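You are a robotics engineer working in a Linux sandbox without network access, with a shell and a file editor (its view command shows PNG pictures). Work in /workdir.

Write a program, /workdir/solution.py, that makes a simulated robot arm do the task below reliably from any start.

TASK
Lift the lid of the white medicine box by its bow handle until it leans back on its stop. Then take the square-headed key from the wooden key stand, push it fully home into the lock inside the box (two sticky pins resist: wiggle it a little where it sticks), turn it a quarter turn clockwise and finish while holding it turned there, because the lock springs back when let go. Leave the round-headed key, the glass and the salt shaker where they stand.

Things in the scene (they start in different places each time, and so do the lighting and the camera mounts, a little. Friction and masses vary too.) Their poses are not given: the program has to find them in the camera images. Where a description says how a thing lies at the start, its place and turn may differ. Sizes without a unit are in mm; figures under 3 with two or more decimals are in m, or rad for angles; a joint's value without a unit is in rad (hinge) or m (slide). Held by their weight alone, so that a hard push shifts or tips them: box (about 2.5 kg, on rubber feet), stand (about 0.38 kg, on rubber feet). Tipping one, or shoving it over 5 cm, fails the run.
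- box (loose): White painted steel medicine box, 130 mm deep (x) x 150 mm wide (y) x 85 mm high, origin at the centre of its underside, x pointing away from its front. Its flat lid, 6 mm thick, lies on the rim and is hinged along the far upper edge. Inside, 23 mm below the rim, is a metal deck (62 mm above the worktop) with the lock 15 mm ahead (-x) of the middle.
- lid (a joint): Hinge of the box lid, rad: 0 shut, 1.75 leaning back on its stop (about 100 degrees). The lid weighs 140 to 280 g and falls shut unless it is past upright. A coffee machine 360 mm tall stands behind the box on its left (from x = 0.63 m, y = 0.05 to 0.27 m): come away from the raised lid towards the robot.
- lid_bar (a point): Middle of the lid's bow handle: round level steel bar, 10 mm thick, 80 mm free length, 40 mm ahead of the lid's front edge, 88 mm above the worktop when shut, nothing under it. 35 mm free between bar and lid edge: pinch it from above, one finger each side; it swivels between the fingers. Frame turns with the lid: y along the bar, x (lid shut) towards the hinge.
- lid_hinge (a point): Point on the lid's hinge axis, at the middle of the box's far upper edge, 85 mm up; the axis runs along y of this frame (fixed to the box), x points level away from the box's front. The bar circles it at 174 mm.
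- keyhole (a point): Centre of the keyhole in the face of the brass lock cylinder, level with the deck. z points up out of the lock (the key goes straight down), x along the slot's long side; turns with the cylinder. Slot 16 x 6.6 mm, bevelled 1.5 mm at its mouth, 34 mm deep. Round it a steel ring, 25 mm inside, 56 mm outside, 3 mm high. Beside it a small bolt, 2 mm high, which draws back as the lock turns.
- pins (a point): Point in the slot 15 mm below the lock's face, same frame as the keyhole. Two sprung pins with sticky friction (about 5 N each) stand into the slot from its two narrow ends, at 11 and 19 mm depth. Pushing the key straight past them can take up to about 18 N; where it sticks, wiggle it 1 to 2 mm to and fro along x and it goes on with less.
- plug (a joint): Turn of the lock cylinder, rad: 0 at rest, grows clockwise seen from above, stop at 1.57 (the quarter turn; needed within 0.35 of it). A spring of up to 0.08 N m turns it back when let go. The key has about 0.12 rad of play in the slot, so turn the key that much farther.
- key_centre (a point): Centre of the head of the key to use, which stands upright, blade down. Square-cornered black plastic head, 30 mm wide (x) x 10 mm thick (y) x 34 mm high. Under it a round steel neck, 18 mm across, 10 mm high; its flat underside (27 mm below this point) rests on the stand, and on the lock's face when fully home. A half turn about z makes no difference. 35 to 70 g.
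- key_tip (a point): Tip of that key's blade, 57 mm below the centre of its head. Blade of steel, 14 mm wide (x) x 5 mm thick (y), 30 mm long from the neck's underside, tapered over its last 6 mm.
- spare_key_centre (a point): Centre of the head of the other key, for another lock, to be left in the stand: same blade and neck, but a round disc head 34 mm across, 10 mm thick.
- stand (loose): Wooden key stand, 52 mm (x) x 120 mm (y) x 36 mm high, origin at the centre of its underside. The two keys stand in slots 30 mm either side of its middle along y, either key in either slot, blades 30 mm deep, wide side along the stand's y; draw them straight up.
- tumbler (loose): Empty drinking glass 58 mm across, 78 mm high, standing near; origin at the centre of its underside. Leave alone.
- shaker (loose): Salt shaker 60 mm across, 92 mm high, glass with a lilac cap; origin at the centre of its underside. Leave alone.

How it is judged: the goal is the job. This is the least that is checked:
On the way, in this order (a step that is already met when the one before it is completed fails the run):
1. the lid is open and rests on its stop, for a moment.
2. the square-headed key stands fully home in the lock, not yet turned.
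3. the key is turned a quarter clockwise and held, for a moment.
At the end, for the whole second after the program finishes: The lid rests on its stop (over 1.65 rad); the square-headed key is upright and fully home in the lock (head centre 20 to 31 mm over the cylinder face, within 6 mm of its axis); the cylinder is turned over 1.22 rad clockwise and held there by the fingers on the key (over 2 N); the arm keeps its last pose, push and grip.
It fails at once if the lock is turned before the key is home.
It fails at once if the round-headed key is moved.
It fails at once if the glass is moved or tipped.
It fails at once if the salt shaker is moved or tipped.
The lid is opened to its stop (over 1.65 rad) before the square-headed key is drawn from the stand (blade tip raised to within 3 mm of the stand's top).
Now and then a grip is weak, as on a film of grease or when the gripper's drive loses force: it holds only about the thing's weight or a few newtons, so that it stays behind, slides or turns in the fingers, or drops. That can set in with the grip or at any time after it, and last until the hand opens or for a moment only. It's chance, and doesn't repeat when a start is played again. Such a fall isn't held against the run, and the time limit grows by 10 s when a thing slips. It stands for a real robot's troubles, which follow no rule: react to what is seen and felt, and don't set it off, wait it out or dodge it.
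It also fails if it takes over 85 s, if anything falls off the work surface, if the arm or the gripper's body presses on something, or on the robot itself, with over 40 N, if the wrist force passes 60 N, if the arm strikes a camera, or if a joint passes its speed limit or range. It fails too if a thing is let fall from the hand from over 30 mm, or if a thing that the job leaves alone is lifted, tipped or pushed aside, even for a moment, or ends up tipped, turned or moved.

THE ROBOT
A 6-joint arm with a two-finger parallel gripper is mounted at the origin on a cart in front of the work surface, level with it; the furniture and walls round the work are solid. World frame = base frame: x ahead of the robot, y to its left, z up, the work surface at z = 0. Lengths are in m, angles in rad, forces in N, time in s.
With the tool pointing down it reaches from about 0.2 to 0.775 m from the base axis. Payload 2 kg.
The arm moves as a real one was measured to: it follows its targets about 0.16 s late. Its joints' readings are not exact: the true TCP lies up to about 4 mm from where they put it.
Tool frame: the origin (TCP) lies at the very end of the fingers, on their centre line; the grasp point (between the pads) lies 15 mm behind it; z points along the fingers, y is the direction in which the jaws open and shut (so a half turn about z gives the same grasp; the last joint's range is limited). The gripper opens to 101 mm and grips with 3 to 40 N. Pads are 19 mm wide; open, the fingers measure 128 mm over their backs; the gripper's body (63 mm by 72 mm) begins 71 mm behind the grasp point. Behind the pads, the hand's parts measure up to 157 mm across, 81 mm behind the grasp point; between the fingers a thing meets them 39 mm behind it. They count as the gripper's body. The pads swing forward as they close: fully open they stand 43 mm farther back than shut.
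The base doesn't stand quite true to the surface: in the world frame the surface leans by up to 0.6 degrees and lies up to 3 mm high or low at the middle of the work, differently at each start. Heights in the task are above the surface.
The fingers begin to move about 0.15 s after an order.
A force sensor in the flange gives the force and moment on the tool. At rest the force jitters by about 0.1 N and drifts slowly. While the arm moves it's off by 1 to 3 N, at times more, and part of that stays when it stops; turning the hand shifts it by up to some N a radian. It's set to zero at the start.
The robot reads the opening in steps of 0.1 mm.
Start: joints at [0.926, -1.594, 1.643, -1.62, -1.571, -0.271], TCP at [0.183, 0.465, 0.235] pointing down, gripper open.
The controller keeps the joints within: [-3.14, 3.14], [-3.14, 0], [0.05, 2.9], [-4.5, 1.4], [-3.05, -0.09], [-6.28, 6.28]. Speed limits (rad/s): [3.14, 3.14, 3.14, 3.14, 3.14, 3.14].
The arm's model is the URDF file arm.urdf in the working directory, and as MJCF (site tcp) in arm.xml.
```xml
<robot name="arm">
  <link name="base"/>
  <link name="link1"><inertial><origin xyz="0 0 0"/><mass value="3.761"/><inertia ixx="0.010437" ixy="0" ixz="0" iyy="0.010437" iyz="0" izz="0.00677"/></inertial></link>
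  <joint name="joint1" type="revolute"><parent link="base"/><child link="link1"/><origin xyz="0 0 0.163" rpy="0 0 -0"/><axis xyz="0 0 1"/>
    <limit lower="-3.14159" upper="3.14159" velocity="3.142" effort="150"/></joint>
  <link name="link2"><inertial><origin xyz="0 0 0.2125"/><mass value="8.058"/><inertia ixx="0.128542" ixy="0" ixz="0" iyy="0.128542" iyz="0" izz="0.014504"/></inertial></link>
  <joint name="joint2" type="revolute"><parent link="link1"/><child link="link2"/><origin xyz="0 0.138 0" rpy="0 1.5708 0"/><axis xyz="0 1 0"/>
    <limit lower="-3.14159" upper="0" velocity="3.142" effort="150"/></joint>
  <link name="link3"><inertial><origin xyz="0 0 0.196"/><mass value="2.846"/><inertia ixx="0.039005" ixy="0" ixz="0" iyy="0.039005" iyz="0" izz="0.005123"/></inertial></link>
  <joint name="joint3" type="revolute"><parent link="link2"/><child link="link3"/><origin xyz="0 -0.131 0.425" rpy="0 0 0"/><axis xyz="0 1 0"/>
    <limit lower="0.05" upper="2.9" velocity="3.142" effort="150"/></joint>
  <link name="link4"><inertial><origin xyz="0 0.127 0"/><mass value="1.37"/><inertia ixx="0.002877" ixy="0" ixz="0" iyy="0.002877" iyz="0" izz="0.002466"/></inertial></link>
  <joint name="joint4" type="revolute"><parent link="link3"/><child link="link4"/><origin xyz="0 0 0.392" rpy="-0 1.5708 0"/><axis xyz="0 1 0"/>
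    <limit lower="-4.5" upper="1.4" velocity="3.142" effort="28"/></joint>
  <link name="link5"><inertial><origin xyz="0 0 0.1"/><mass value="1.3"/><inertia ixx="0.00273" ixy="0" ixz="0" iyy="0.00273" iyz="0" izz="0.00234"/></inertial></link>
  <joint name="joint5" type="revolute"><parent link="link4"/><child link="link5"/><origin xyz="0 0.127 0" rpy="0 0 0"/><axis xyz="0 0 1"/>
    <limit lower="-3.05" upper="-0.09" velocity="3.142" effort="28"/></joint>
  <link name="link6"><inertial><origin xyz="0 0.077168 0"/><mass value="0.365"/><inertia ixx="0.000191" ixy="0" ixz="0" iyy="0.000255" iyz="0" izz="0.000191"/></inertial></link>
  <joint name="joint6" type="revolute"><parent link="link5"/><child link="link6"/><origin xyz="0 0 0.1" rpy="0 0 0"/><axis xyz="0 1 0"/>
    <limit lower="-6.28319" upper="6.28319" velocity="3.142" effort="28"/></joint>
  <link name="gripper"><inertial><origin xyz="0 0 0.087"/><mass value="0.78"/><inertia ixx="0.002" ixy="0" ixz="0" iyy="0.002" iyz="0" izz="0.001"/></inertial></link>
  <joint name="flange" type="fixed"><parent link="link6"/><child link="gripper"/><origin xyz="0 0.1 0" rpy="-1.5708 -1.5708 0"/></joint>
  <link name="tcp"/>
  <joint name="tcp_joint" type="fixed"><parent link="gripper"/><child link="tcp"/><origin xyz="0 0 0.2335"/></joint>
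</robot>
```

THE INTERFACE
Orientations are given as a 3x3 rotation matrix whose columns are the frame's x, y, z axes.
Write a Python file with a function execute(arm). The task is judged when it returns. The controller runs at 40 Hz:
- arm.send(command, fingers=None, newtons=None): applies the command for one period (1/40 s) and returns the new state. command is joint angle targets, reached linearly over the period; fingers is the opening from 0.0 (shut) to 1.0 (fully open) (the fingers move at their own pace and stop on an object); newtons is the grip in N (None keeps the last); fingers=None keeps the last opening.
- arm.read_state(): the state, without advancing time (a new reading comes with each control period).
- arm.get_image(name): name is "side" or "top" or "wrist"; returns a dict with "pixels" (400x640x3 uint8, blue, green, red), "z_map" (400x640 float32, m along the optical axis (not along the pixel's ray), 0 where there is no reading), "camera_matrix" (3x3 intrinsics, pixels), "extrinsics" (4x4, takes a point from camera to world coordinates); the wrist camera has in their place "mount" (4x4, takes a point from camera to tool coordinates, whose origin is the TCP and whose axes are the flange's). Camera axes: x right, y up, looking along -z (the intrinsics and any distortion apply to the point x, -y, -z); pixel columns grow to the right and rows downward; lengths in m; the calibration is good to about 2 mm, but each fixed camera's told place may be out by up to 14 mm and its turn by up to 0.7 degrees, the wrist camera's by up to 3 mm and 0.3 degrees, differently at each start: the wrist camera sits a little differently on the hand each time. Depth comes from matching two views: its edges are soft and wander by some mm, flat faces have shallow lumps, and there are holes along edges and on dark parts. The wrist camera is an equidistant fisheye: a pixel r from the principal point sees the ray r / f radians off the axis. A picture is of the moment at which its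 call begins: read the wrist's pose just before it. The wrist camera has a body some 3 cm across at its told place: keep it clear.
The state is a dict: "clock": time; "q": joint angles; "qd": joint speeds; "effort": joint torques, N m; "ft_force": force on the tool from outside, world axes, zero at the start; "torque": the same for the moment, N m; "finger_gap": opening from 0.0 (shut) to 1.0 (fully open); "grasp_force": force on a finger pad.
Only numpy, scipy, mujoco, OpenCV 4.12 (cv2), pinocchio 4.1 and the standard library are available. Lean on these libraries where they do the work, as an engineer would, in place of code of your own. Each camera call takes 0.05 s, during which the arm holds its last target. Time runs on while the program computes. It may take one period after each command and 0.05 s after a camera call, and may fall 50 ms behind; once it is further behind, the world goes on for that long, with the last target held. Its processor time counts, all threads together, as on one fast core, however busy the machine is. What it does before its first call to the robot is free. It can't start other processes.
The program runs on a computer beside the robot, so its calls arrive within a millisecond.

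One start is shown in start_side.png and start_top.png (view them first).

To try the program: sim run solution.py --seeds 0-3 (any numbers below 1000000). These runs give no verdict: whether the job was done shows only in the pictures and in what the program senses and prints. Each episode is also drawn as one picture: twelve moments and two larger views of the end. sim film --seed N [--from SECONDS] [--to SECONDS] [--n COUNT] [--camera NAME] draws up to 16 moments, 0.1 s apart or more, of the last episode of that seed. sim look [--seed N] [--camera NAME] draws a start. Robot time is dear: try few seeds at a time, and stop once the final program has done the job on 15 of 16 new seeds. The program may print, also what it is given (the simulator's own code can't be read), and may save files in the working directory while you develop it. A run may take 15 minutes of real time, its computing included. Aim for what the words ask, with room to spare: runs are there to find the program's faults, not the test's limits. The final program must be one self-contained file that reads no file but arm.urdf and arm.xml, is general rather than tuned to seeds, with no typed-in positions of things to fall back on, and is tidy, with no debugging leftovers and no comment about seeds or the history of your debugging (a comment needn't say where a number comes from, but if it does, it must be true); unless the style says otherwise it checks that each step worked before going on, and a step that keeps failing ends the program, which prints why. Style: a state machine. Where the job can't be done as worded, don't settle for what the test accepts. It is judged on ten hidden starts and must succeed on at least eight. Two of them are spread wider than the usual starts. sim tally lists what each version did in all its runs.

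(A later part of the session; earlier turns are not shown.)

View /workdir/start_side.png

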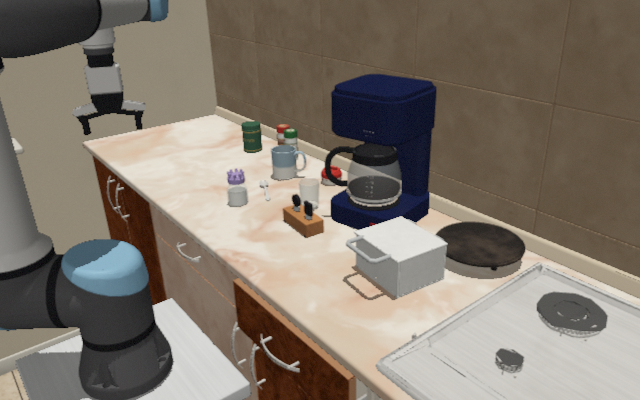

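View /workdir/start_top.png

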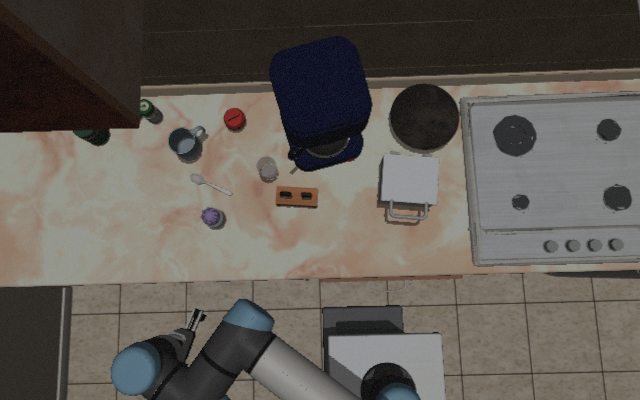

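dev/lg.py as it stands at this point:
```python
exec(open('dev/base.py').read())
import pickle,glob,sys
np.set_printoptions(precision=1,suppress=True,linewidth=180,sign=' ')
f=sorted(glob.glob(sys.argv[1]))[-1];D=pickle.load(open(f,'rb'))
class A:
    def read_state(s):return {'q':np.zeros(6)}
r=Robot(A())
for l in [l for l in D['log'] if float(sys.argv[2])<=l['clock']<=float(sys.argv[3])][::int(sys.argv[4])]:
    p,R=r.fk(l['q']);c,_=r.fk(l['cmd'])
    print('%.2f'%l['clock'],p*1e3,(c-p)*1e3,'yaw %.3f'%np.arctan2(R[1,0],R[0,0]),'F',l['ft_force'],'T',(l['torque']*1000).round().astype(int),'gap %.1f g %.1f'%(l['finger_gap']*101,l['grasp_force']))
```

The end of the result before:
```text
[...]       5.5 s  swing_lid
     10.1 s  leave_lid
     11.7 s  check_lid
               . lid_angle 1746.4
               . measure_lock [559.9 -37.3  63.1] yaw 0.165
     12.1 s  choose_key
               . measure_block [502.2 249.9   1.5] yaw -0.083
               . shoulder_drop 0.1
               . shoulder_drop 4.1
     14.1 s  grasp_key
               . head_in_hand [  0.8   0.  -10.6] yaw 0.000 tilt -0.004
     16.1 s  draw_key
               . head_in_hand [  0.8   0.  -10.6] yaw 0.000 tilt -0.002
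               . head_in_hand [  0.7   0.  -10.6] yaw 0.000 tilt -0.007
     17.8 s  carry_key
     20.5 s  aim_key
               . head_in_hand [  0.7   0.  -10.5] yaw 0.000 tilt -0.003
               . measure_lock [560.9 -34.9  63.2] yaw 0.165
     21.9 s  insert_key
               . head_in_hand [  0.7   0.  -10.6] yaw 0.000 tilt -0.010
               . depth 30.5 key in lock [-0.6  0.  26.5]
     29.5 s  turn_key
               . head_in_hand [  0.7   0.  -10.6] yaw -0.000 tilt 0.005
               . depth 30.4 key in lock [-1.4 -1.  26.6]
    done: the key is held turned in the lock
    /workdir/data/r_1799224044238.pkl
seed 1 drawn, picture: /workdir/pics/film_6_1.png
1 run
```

View /workdir/pics/film_6_1.png

```bash
cd /workdir; python3 dev/lg.py 'data/r_*' 5.3 10.3 10; python3 dev/lg.py 'data/r_*' 21.8 40 5
```

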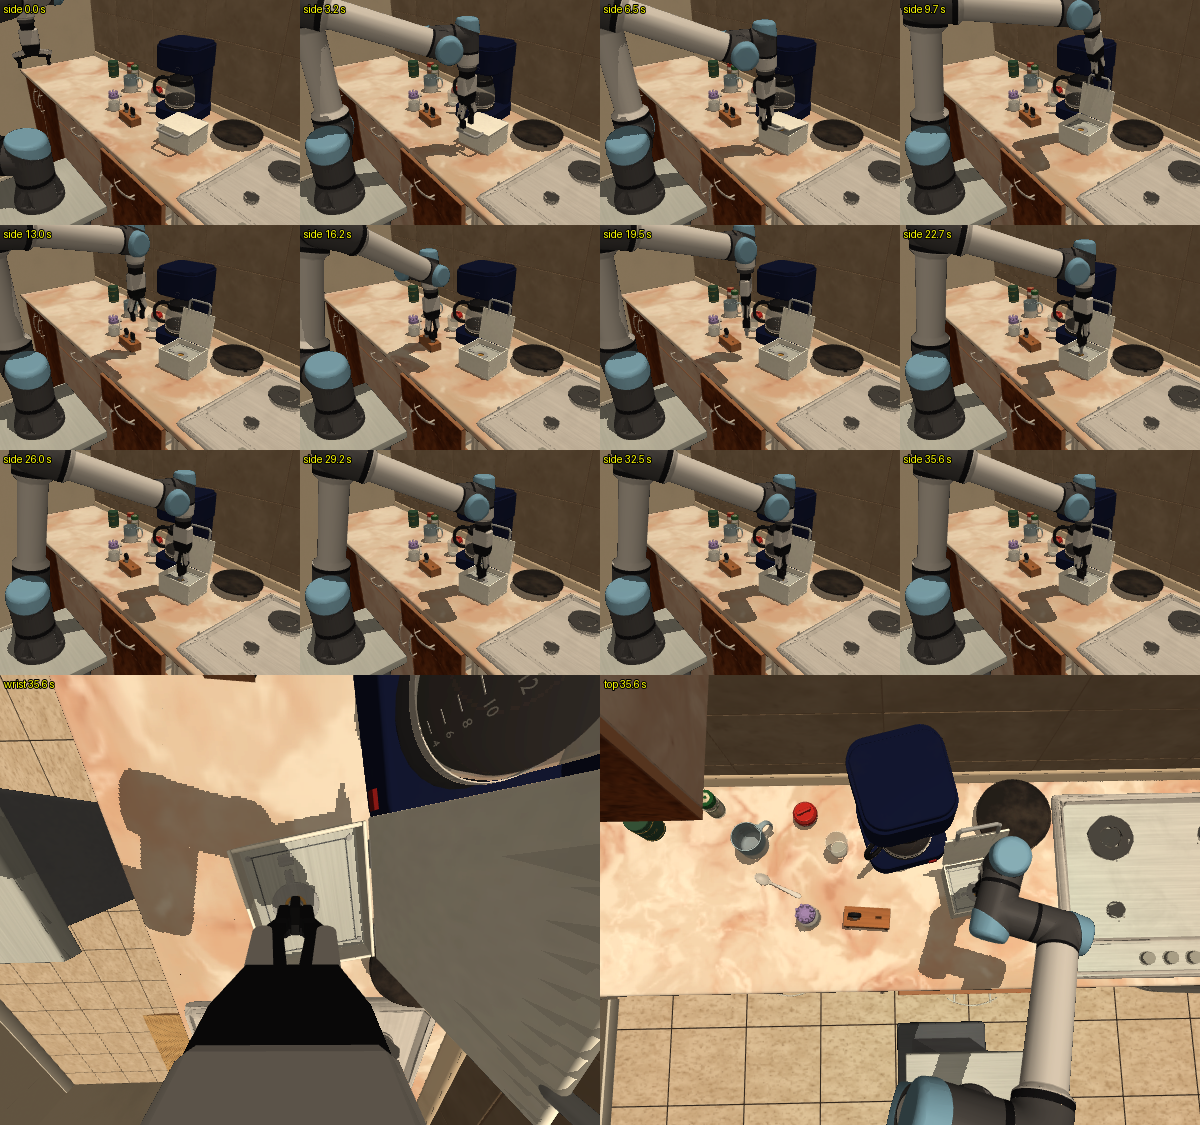

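```text
5.30 [467.2 -51.8  74.8] [ 0.1  0.  -0. ] yaw 1.736 F [-1.6  2.2  3.6] T [ 63 874 -21] gap 9.1 g 10.3
5.55 [467.2 -51.8  74.8] [-0.   0.  -0.1] yaw 1.736 F [-0.8  2.5  3. ] T [ 89 565 -24] gap 9.0 g 12.3
5.80 [467.1 -51.8  75.5] [ 0.2  0.   2.4] yaw 1.736 F [ 1.4  1.7 -0.9] T [-33 -19 -22] gap 9.0 g 12.1
6.05 [467.4 -51.7  81.2] [ 0.6  0.1  6.2] yaw 1.736 F [ 2.2  1.5 -1.7] T [-126    8  -43] gap 9.0 g 12.1
6.30 [468.7 -51.5  93. ] [ 1.6  0.3  9.6] yaw 1.736 F [ 1.5  1.7 -2.5] T [-144   86  -19] gap 9.0 g 12.1
6.55 [472.  -51.  110.2] [  3.5   0.6  12.5] yaw 1.736 F [ 0.7  2.3 -1.6] T [-197  423  -42] gap 9.0 g 12.1
6.80 [478.5 -49.9 131.5] [  6.2   1.   14.5] yaw 1.736 F [-2.7  1.6 -1.4] T [-268 1450  -46] gap 9.0 g 12.1
7.05 [489.2 -48.1 155.3] [  8.1   1.3  13.2] yaw 1.736 F [-7.5  1.3  2.5] T [-115 3095    6] gap 9.0 g 12.3
7.30 [500.7 -46.2 174.3] [ 7.4  1.2  9.7] yaw 1.736 F [-8.2  1.6  3.6] T [   65  2969    38] gap 9.0 g 12.2
7.55 [512.8 -44.1 190.1] [ 8.3  1.3  8.7] yaw 1.736 F [-8.3  2.2  5.8] T [  266  2944    77] gap 9.0 g 12.1
7.80 [526.1 -41.8 204. ] [ 9.2  1.4  7.9] yaw 1.736 F [-6.2  2.9  5.7] T [  392  2209   105] gap 9.0 g 11.8
8.05 [544.1 -38.8 218.2] [ 14.9   2.3   9.3] yaw 1.736 F [-3.7  4.   2.1] T [  434  1347   116] gap 9.0 g 11.9
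8.30 [569.6 -34.5 232.5] [ 16.4   2.5   6.7] yaw 1.736 F [-1.9  4.   2.1] T [  544  1044   145] gap 8.9 g 12.0
8.55 [596.3 -30.  242.2] [ 15.6   2.4   3.7] yaw 1.736 F [-1.5  4.3  1.9] T [ 634  965  192] gap 8.9 g 12.1
8.80 [621.1 -25.7 247. ] [ 13.6   2.    1.4] yaw 1.736 F [-1.6  3.8  1.9] T [ 707  962  239] gap 8.9 g 12.3
9.05 [642.1 -22.1 248.3] [10.7  1.4 -0.1] yaw 1.736 F [-0.7  4.5  2.2] T [ 764  939  256] gap 8.9 g 12.3
9.30 [658.  -19.4 247.6] [ 7.2  0.8 -0.7] yaw 1.736 F [-0.8  5.   1.6] T [ 745  951  295] gap 8.9 g 12.2
9.55 [668.  -17.6 246.4] [ 3.5  0.2 -0.5] yaw 1.736 F [-0.7  4.8  1.8] T [ 710  893  286] gap 8.9 g 12.3
9.80 [671.9 -17.  245.7] [ 0.5 -0.3  0. ] yaw 1.736 F [-1.9  4.   2. ] T [ 657  945  285] gap 8.9 g 12.3
10.05 [672.2 -16.9 245.7] [ 0.1 -0.4  0.1] yaw 1.736 F [-1.8  4.2  1.6] T [ 651  941  275] gap 8.9 g 12.3
10.30 [672.3 -17.2 245.8] [-0.  -0.1 -0. ] yaw 1.736 F [-0.1  1.7  1.4] T [-45 510  15] gap 17.2 g 0.0
21.80 [561.6 -34.7 112.7] [ 0.1 -0.  -0. ] yaw -2.977 F [-0.7  7.   0.2] T [  41   18 -112] gap 8.8 g 35.0
21.93 [561.6 -34.7 112.6] [ 0. -0. -0.] yaw -2.977 F [-0.8  6.8 -0.2] T [  33   23 -118] gap 8.8 g 35.0
22.05 [561.6 -34.7 112.5] [ 0.  -0.  -0.4] yaw -2.977 F [-0.4  6.7 -0.1] T [  34   22 -114] gap 8.8 g 35.0
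22.18 [561.6 -34.7 112.2] [ 0.  -0.  -0.5] yaw -2.977 F [-0.7  7.1 -0.2] T [  44   22 -117] gap 8.8 g 35.0
22.30 [561.6 -34.7 111.7] [ 0.  -0.  -0.5] yaw -2.977 F [-0.6  7.   0.3] T [  37   27 -110] gap 8.8 g 35.0
22.43 [561.6 -34.7 111.3] [ 0.  -0.  -0.5] yaw -2.977 F [-0.7  7.  -0.3] T [  40   27 -112] gap 8.8 g 35.0
22.55 [561.6 -34.7 110.9] [ 0.  -0.  -0.5] yaw -2.977 F [-0.8  7.   0.3] T [  39   20 -109] gap 8.8 g 35.0
22.68 [561.6 -34.7 110.4] [ 0.  -0.  -0.5] yaw -2.977 F [-0.8  7.3  0.5] T [  39   32 -127] gap 8.8 g 35.0
22.80 [561.6 -34.7 110. ] [ 0.  -0.  -0.5] yaw -2.977 F [-0.8  7.4  0.2] T [  44   33 -119] gap 8.8 g 35.0
22.93 [561.6 -34.7 109.6] [ 0.  -0.  -0.5] yaw -2.977 F [-0.2  7.2  0.3] T [  35   29 -126] gap 8.8 g 35.0
23.05 [561.6 -34.7 109.1] [ 0.  -0.  -0.5] yaw -2.977 F [-0.9  7.8  0.1] T [  43   30 -123] gap 8.8 g 35.0
23.18 [561.6 -34.8 108.7] [ 0.  -0.  -0.5] yaw -2.977 F [-0.6  7.4  0.2] T [  46   25 -120] gap 8.8 g 35.0
23.30 [561.6 -34.7 108.3] [ 0.  -0.  -0.5] yaw -2.977 F [-0.5  7.5  0.3] T [  42   29 -121] gap 8.8 g 35.0
23.43 [561.6 -34.7 107.9] [ 0.  -0.  -0.5] yaw -2.977 F [-0.5  7.3  0.2] T [  41   22 -123] gap 8.8 g 35.0
23.55 [561.6 -34.7 107.4] [ 0.  -0.  -0.5] yaw -2.977 F [-0.4  7.4  0.4] T [  45   15 -122] gap 8.8 g 35.0
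23.68 [561.6 -34.8 107. ] [ 0.   0.  -0.5] yaw -2.977 F [-0.8  7.1  0.1] T [  51   21 -120] gap 8.8 g 35.0
23.80 [561.6 -34.7 106.6] [ 0.  -0.  -0.5] yaw -2.977 F [-0.4  7.1 -0. ] T [  39   24 -112] gap 8.8 g 35.0
23.93 [561.6 -34.7 106.1] [ 0.  -0.  -0.5] yaw -2.977 F [-0.5  7.  -0.2] T [  49   12 -106] gap 8.8 g 35.0
24.05 [561.6 -34.7 105.7] [ 0.  -0.  -0.5] yaw -2.977 F [-0.8  6.9 -0.5] T [  46   26 -114] gap 8.8 g 35.0
24.18 [561.6 -34.7 105.2] [ 0.  -0.  -0.5] yaw -2.977 F [-0.8  7.   0.6] T [  41   29 -113] gap 8.8 g 35.0
24.30 [561.6 -34.7 104.8] [ 0.1 -0.  -0.5] yaw -2.977 F [-0.7  7.   0.4] T [  43   38 -114] gap 8.8 g 35.0
24.43 [561.6 -34.7 104.3] [ 0.  -0.  -0.9] yaw -2.977 F [-0.7  7.1 -0.3] T [  44   31 -120] gap 8.8 g 35.0
24.55 [561.6 -34.7 103.5] [ 0.  -0.  -1.1] yaw -2.977 F [-0.3  7.1 -0.5] T [  38   15 -119] gap 8.8 g 35.0
24.68 [561.6 -34.7 102.6] [ 0.  -0.  -1.1] yaw -2.977 F [-0.5  7.3 -0.2] T [  40   30 -111] gap 8.8 g 35.0
24.80 [561.6 -34.7 101.6] [ 0.  -0.  -1.1] yaw -2.977 F [-0.8  7.3 -0.2] T [  44   24 -117] gap 8.8 g 35.0
24.93 [561.6 -34.7 100.7] [ 0.  -0.  -1.1] yaw -2.977 F [-0.7  7.1 -0.3] T [  42   17 -122] gap 8.8 g 35.0
25.05 [561.6 -34.7  99.7] [ 0.  -0.  -1.1] yaw -2.977 F [-0.7  6.9 -0.2] T [  34   16 -116] gap 8.8 g 35.0
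25.18 [561.6 -34.7  98.7] [ 0.  -0.  -1.1] yaw -2.977 F [ 0.   7.2  0.5] T [  35   32 -123] gap 8.8 g 35.0
25.30 [561.6 -34.7  97.8] [ 0.  -0.  -1.1] yaw -2.977 F [-0.5  7.3  0.2] T [  47   16 -119] gap 8.8 g 35.0
25.43 [561.6 -34.8  96.8] [ 0.   0.  -1.1] yaw -2.977 F [-1.   7.2  0.2] T [  49   21 -114] gap 8.8 g 35.0
25.55 [561.6 -34.8  95.8] [ 0.   0.  -1.1] yaw -2.977 F [-0.7  6.8 -0.7] T [  32   76 -111] gap 8.8 g 35.0
25.68 [561.5 -34.8  94.9] [ 0.1  0.1 -1.1] yaw -2.977 F [-1.8  6.8  1.4] T [ -97  570 -121] gap 8.8 g 35.2
25.80 [561.4 -34.9  94. ] [ 0.2  0.1 -1.1] yaw -2.977 F [-3.2  6.5  2.3] T [-243 1053 -109] gap 8.8 g 35.3
25.93 [561.3 -34.9  93. ] [ 0.3  0.1 -1. ] yaw -2.977 F [-3.9  6.5  2. ] T [-331 1409 -123] gap 8.8 g 35.3
26.05 [561.1 -34.9  92. ] [ 0.4  0.2 -0.9] yaw -2.977 F [-4.2  5.6  1.5] T [-353 1626 -107] gap 8.8 g 35.3
26.18 [560.9 -34.9  91. ] [ 0.4  0.1 -0.8] yaw -2.977 F [-4.9  6.3  0.3] T [-286 1571 -121] gap 8.8 g 35.2
26.30 [560.8 -34.8  90.1] [ 0.4  0.1 -0.9] yaw -2.977 F [-4.3  6.   0.5] T [-242 1463 -113] gap 8.8 g 35.1
26.43 [560.8 -34.8  89.2] [ 0.4  0.1 -0.9] yaw -2.977 F [-4.3  6.   0.6] T [-223 1371 -104] gap 8.8 g 35.1
26.55 [560.7 -34.8  88.3] [ 0.4  0.1 -0.9] yaw -2.977 F [-4.1  5.8  1. ] T [-195 1294 -108] gap 8.8 g 35.2
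26.68 [560.8 -34.9  87.5] [ 0.2  0.1 -1. ] yaw -2.977 F [-3.9  6.1  4. ] T [-164 1235 -113] gap 8.8 g 35.5
26.80 [560.9 -34.9  86.8] [ 0.   0.1 -1.1] yaw -2.977 F [-3.1  5.8  4.6] T [-162  824 -106] gap 8.8 g 35.6
26.93 [561.  -34.9  86.1] [-0.1  0.1 -1.2] yaw -2.977 F [-1.9  6.3  5.1] T [-152  444 -107] gap 8.8 g 35.7
27.05 [561.1 -34.9  85.4] [-0.2  0.1 -1.3] yaw -2.977 F [-1.2  6.7  4.3] T [-135  108 -114] gap 8.8 g 35.6
27.18 [561.1 -34.9  84.6] [-0.2  0.1 -1.3] yaw -2.977 F [-0.6  6.2  3.3] T [-109  -27 -108] gap 8.8 g 35.5
27.30 [561.1 -34.8  83.7] [-0.2  0.1 -1.2] yaw -2.977 F [-0.4  6.8  1.4] T [ -22 -134 -111] gap 8.8 g 35.4
27.43 [561.  -34.8  82.8] [-0.1  0.  -1.2] yaw -2.977 F [-0.1  7.3  1.1] T [  36 -177 -120] gap 8.8 g 35.2
27.55 [561.  -34.8  81.9] [-0.1  0.  -1. ] yaw -2.977 F [-0.5  6.8  1.2] T [  66 -154 -110] gap 8.8 g 35.2
27.68 [561.  -34.8  81.2] [-0.1  0.  -0.8] yaw -2.977 F [-0.2  6.7  1.4] T [  68 -152 -112] gap 8.8 g 35.2
27.80 [561.  -34.8  80.6] [-0.1  0.  -0.8] yaw -2.977 F [-0.2  7.3  1.3] T [  76 -167 -116] gap 8.8 g 35.2
27.93 [561.  -34.8  80. ] [-0.1  0.  -0.8] yaw -2.977 F [-0.2  7.3  1.5] T [  70 -165 -119] gap 8.8 g 35.2
28.05 [561.  -34.8  79.5] [-0.1  0.  -0.8] yaw -2.977 F [ 0.3  7.2  1.7] T [  72 -167 -114] gap 8.8 g 35.2
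28.18 [561.2 -34.8  79.1] [-0.3  0.  -0.9] yaw -2.977 F [-0.7  7.3  6.5] T [ 222  212 -122] gap 8.8 g 36.0
28.30 [561.3 -34.8  79. ] [-0.4  0.1 -1.1] yaw -2.977 F [-2.   8.  10.9] T [ 364  709 -118] gap 8.8 g 36.7
28.43 [561.4 -34.8  78.9] [-0.5  0.1 -1.1] yaw -2.977 F [-3.3  7.6 13.4] T [ 429  952 -120] gap 8.8 g 37.1
28.55 [561.4 -34.8  78.9] [-0.6  0.1 -1.1] yaw -2.977 F [-3.6  7.8 14.5] T [ 483 1100 -110] gap 8.8 g 37.3
28.68 [561.4 -34.8  78.9] [-0.6  0.1 -1.1] yaw -2.977 F [-3.2  8.  14.9] T [ 478 1074 -114] gap 8.8 g 37.3
28.80 [561.4 -34.8  78.9] [-0.7  0.1 -1.2] yaw -2.977 F [-3.3  8.  15.1] T [ 501 1008 -110] gap 8.8 g 37.4
28.93 [561.4 -34.8  78.9] [-0.7  0.1 -0.7] yaw -2.977 F [-2.5  8.  13.7] T [ 447  809 -111] gap 8.8 g 37.2
29.05 [561.3 -34.8  79. ] [-0.6  0.1 -0.5] yaw -2.977 F [-0.5  7.7  9.2] T [ 282  211 -115] gap 8.8 g 36.5
29.18 [561.2 -34.8  79.1] [-0.5  0.1 -0.5] yaw -2.977 F [-0.1  7.5  6.6] T [ 180  -82 -110] gap 8.8 g 36.0
29.30 [561.1 -34.8  79.1] [-0.5  0.1 -0.5] yaw -2.977 F [ 0.4  7.5  5.5] T [ 144 -188 -120] gap 8.8 g 35.9
29.43 [561.1 -34.8  79.1] [-0.5  0.1 -0.5] yaw -2.977 F [ 0.4  7.3  5.6] T [ 131 -206 -113] gap 8.8 g 35.9
29.60 [561.1 -34.8  79.2] [-0.5  0.1 -0.5] yaw -2.977 F [ 0.5  7.4  5.7] T [ 138 -214 -118] gap 8.8 g 35.9
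29.73 [561.1 -34.8  79.2] [-0.4  0.1 -0.5] yaw -2.977 F [ 0.5  7.4  5.4] T [ 129 -226 -118] gap 8.8 g 35.9
29.85 [561.1 -34.9  79.2] [-0.4  0.1 -0.5] yaw -2.985 F [ 0.3  7.2  5.5] T [ 112 -125  -94] gap 8.8 g 35.9
29.98 [561.1 -34.9  79.2] [-0.4  0.1 -0.5] yaw -3.008 F [-0.5  7.1  5.8] T [  24 -109  -97] gap 8.8 g 35.9
30.10 [561.1 -35.   79.2] [-0.4  0.1 -0.5] yaw -3.056 F [-0.6  7.   5.9] T [ -49 -104  -92] gap 8.8 g 35.9
30.23 [561.1 -35.   79.2] [-0.4  0.1 -0.5] yaw -3.133 F [ 0.6  6.7  5.6] T [-87 -93 -88] gap 8.8 g 35.9
30.35 [561.1 -35.1  79.1] [-0.4  0.1 -0.5] yaw 3.046 F [ 1.3  6.1  6. ] T [-116  -72  -86] gap 8.8 g 35.9
30.48 [561.1 -35.2  79.2] [-0.5  0.1 -0.5] yaw 2.917 F [ 1.1  6.   6.1] T [-173  -45  -71] gap 8.8 g 35.9
30.60 [561.  -35.4  79.2] [-0.4  0.1 -0.5] yaw 2.767 F [ 1.5  5.1  6. ] T [-348   36  -47] gap 8.8 g 35.9
30.73 [560.9 -35.6  79.2] [-0.4  0.2 -0.5] yaw 2.605 F [ 1.1  4.   5.9] T [-588  165  -32] gap 8.8 g 35.9
30.85 [560.8 -35.8  79.2] [-0.4  0.3 -0.5] yaw 2.438 F [-0.1  2.2  6.1] T [-787  358  -16] gap 8.8 g 35.9
30.98 [560.6 -36.   79.1] [-0.4  0.4 -0.5] yaw 2.276 F [ 0.8  1.2  6. ] T [-961  562   -3] gap 8.8 g 36.0
31.10 [560.5 -36.1  79.2] [-0.3  0.5 -0.5] yaw 2.127 F [ 0.3  0.8  6.4] T [-1065   797    23] gap 8.8 g 36.0
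31.23 [560.3 -36.2  79.2] [-0.2  0.5 -0.5] yaw 1.997 F [-0.8 -0.   7.4] T [-1113  1026    37] gap 8.8 g 36.0
31.35 [560.2 -36.4  79.2] [-0.1  0.5 -0.4] yaw 1.893 F [-1.2 -0.4  7.5] T [-1148  1171    43] gap 8.8 g 36.0
31.48 [560.1 -36.4  79.2] [-0.1  0.5 -0.4] yaw 1.817 F [-1.6 -0.6  6.9] T [-1109  1252    45] gap 8.8 g 36.0
31.60 [560.  -36.5  79.2] [ 0.   0.4 -0.3] yaw 1.770 F [-2.4 -0.2  6.5] T [-968 1284   58] gap 8.8 g 35.9
31.73 [560.  -36.5  79.2] [ 0.   0.4 -0.3] yaw 1.747 F [-2.4 -0.3  6.4] T [-846 1256   66] gap 8.8 g 35.9
31.85 [560.  -36.6  79.2] [ 0.   0.4 -0.4] yaw 1.739 F [-2.4  0.6  6.3] T [-728 1251   64] gap 8.8 g 35.9
31.98 [560.  -36.6  79.1] [ 0.1  0.4 -0.3] yaw 1.737 F [-2.2  0.8  6.4] T [-708 1256   51] gap 8.8 g 35.9
32.10 [560.  -36.6  79.2] [ 0.1  0.4 -0.3] yaw 1.736 F [-2.3  0.4  5.8] T [-700 1257   59] gap 8.8 g 35.9
32.23 [560.  -36.6  79.2] [ 0.1  0.3 -0.3] yaw 1.735 F [-2.3  0.2  6.2] T [-694 1268   60] gap 8.8 g 35.9
32.35 [560.  -36.6  79.2] [ 0.   0.3 -0.3] yaw 1.723 F [-2.5  0.8  6.7] T [-613 1293   60] gap 8.8 g 35.9
32.48 [559.9 -36.7  79.2] [ 0.1  0.3 -0.3] yaw 1.706 F [-2.2  0.6  6.7] T [-526 1302   58] gap 8.8 g 35.9
32.60 [559.9 -36.7  79.2] [ 0.1  0.2 -0.3] yaw 1.688 F [-2.4  0.3  6. ] T [-465 1329   71] gap 8.8 g 35.9
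32.73 [559.9 -36.7  79.2] [ 0.1  0.2 -0.3] yaw 1.669 F [-2.5  0.8  6.8] T [-377 1351   64] gap 8.8 g 35.9
32.85 [559.9 -36.7  79.2] [ 0.1  0.2 -0.3] yaw 1.650 F [-2.3  0.8  6.3] T [-329 1385   63] gap 8.8 g 35.9
32.98 [559.8 -36.8  79.2] [ 0.1  0.2 -0.3] yaw 1.632 F [-2.7  1.1  6.8] T [-251 1410   67] gap 8.8 g 35.9
33.10 [559.8 -36.8  79.2] [ 0.1  0.1 -0.2] yaw 1.613 F [-3.1  1.3  5.8] T [-208 1427   82] gap 8.8 g 35.9
33.23 [559.8 -36.8  79.2] [ 0.2  0.1 -0.2] yaw 1.594 F [-2.8  1.2  6.6] T [-158 1435   76] gap 8.8 g 35.9
33.35 [559.8 -36.8  79.2] [ 0.1  0.1 -0.2] yaw 1.575 F [-2.9  1.1  5.7] T [-157 1461   99] gap 8.8 g 35.9
33.48 [559.7 -36.9  79.2] [ 0.2  0.1 -0.2] yaw 1.557 F [-3.   1.   5.5] T [-135 1490  163] gap 8.8 g 35.9
33.60 [559.7 -36.9  79.2] [ 0.2  0.1 -0.2] yaw 1.541 F [-3.5  1.2  5.9] T [-103 1519  194] gap 8.8 g 35.9
33.73 [559.7 -36.9  79.2] [ 0.2  0.1 -0.2] yaw 1.536 F [-2.7  1.2  6.1] T [-113 1523  210] gap 8.8 g 35.9
33.85 [559.7 -36.9  79.2] [ 0.2  0.1 -0.2] yaw 1.535 F [-2.6  1.   5.7] T [ -96 1531  229] gap 8.8 g 35.9
33.98 [559.7 -36.9  79.2] [ 0.2  0.1 -0.2] yaw 1.534 F [-2.9  0.9  5.7] T [-100 1527  222] gap 8.8 g 35.9
34.10 [559.7 -36.9  79.2] [ 0.2  0.1 -0.2] yaw 1.534 F [-3.2  1.3  5.8] T [-101 1530  209] gap 8.8 g 35.9
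34.23 [559.7 -36.9  79.2] [ 0.2  0.1 -0.2] yaw 1.534 F [-3.   1.1  5.8] T [-101 1532  219] gap 8.8 g 35.9
```

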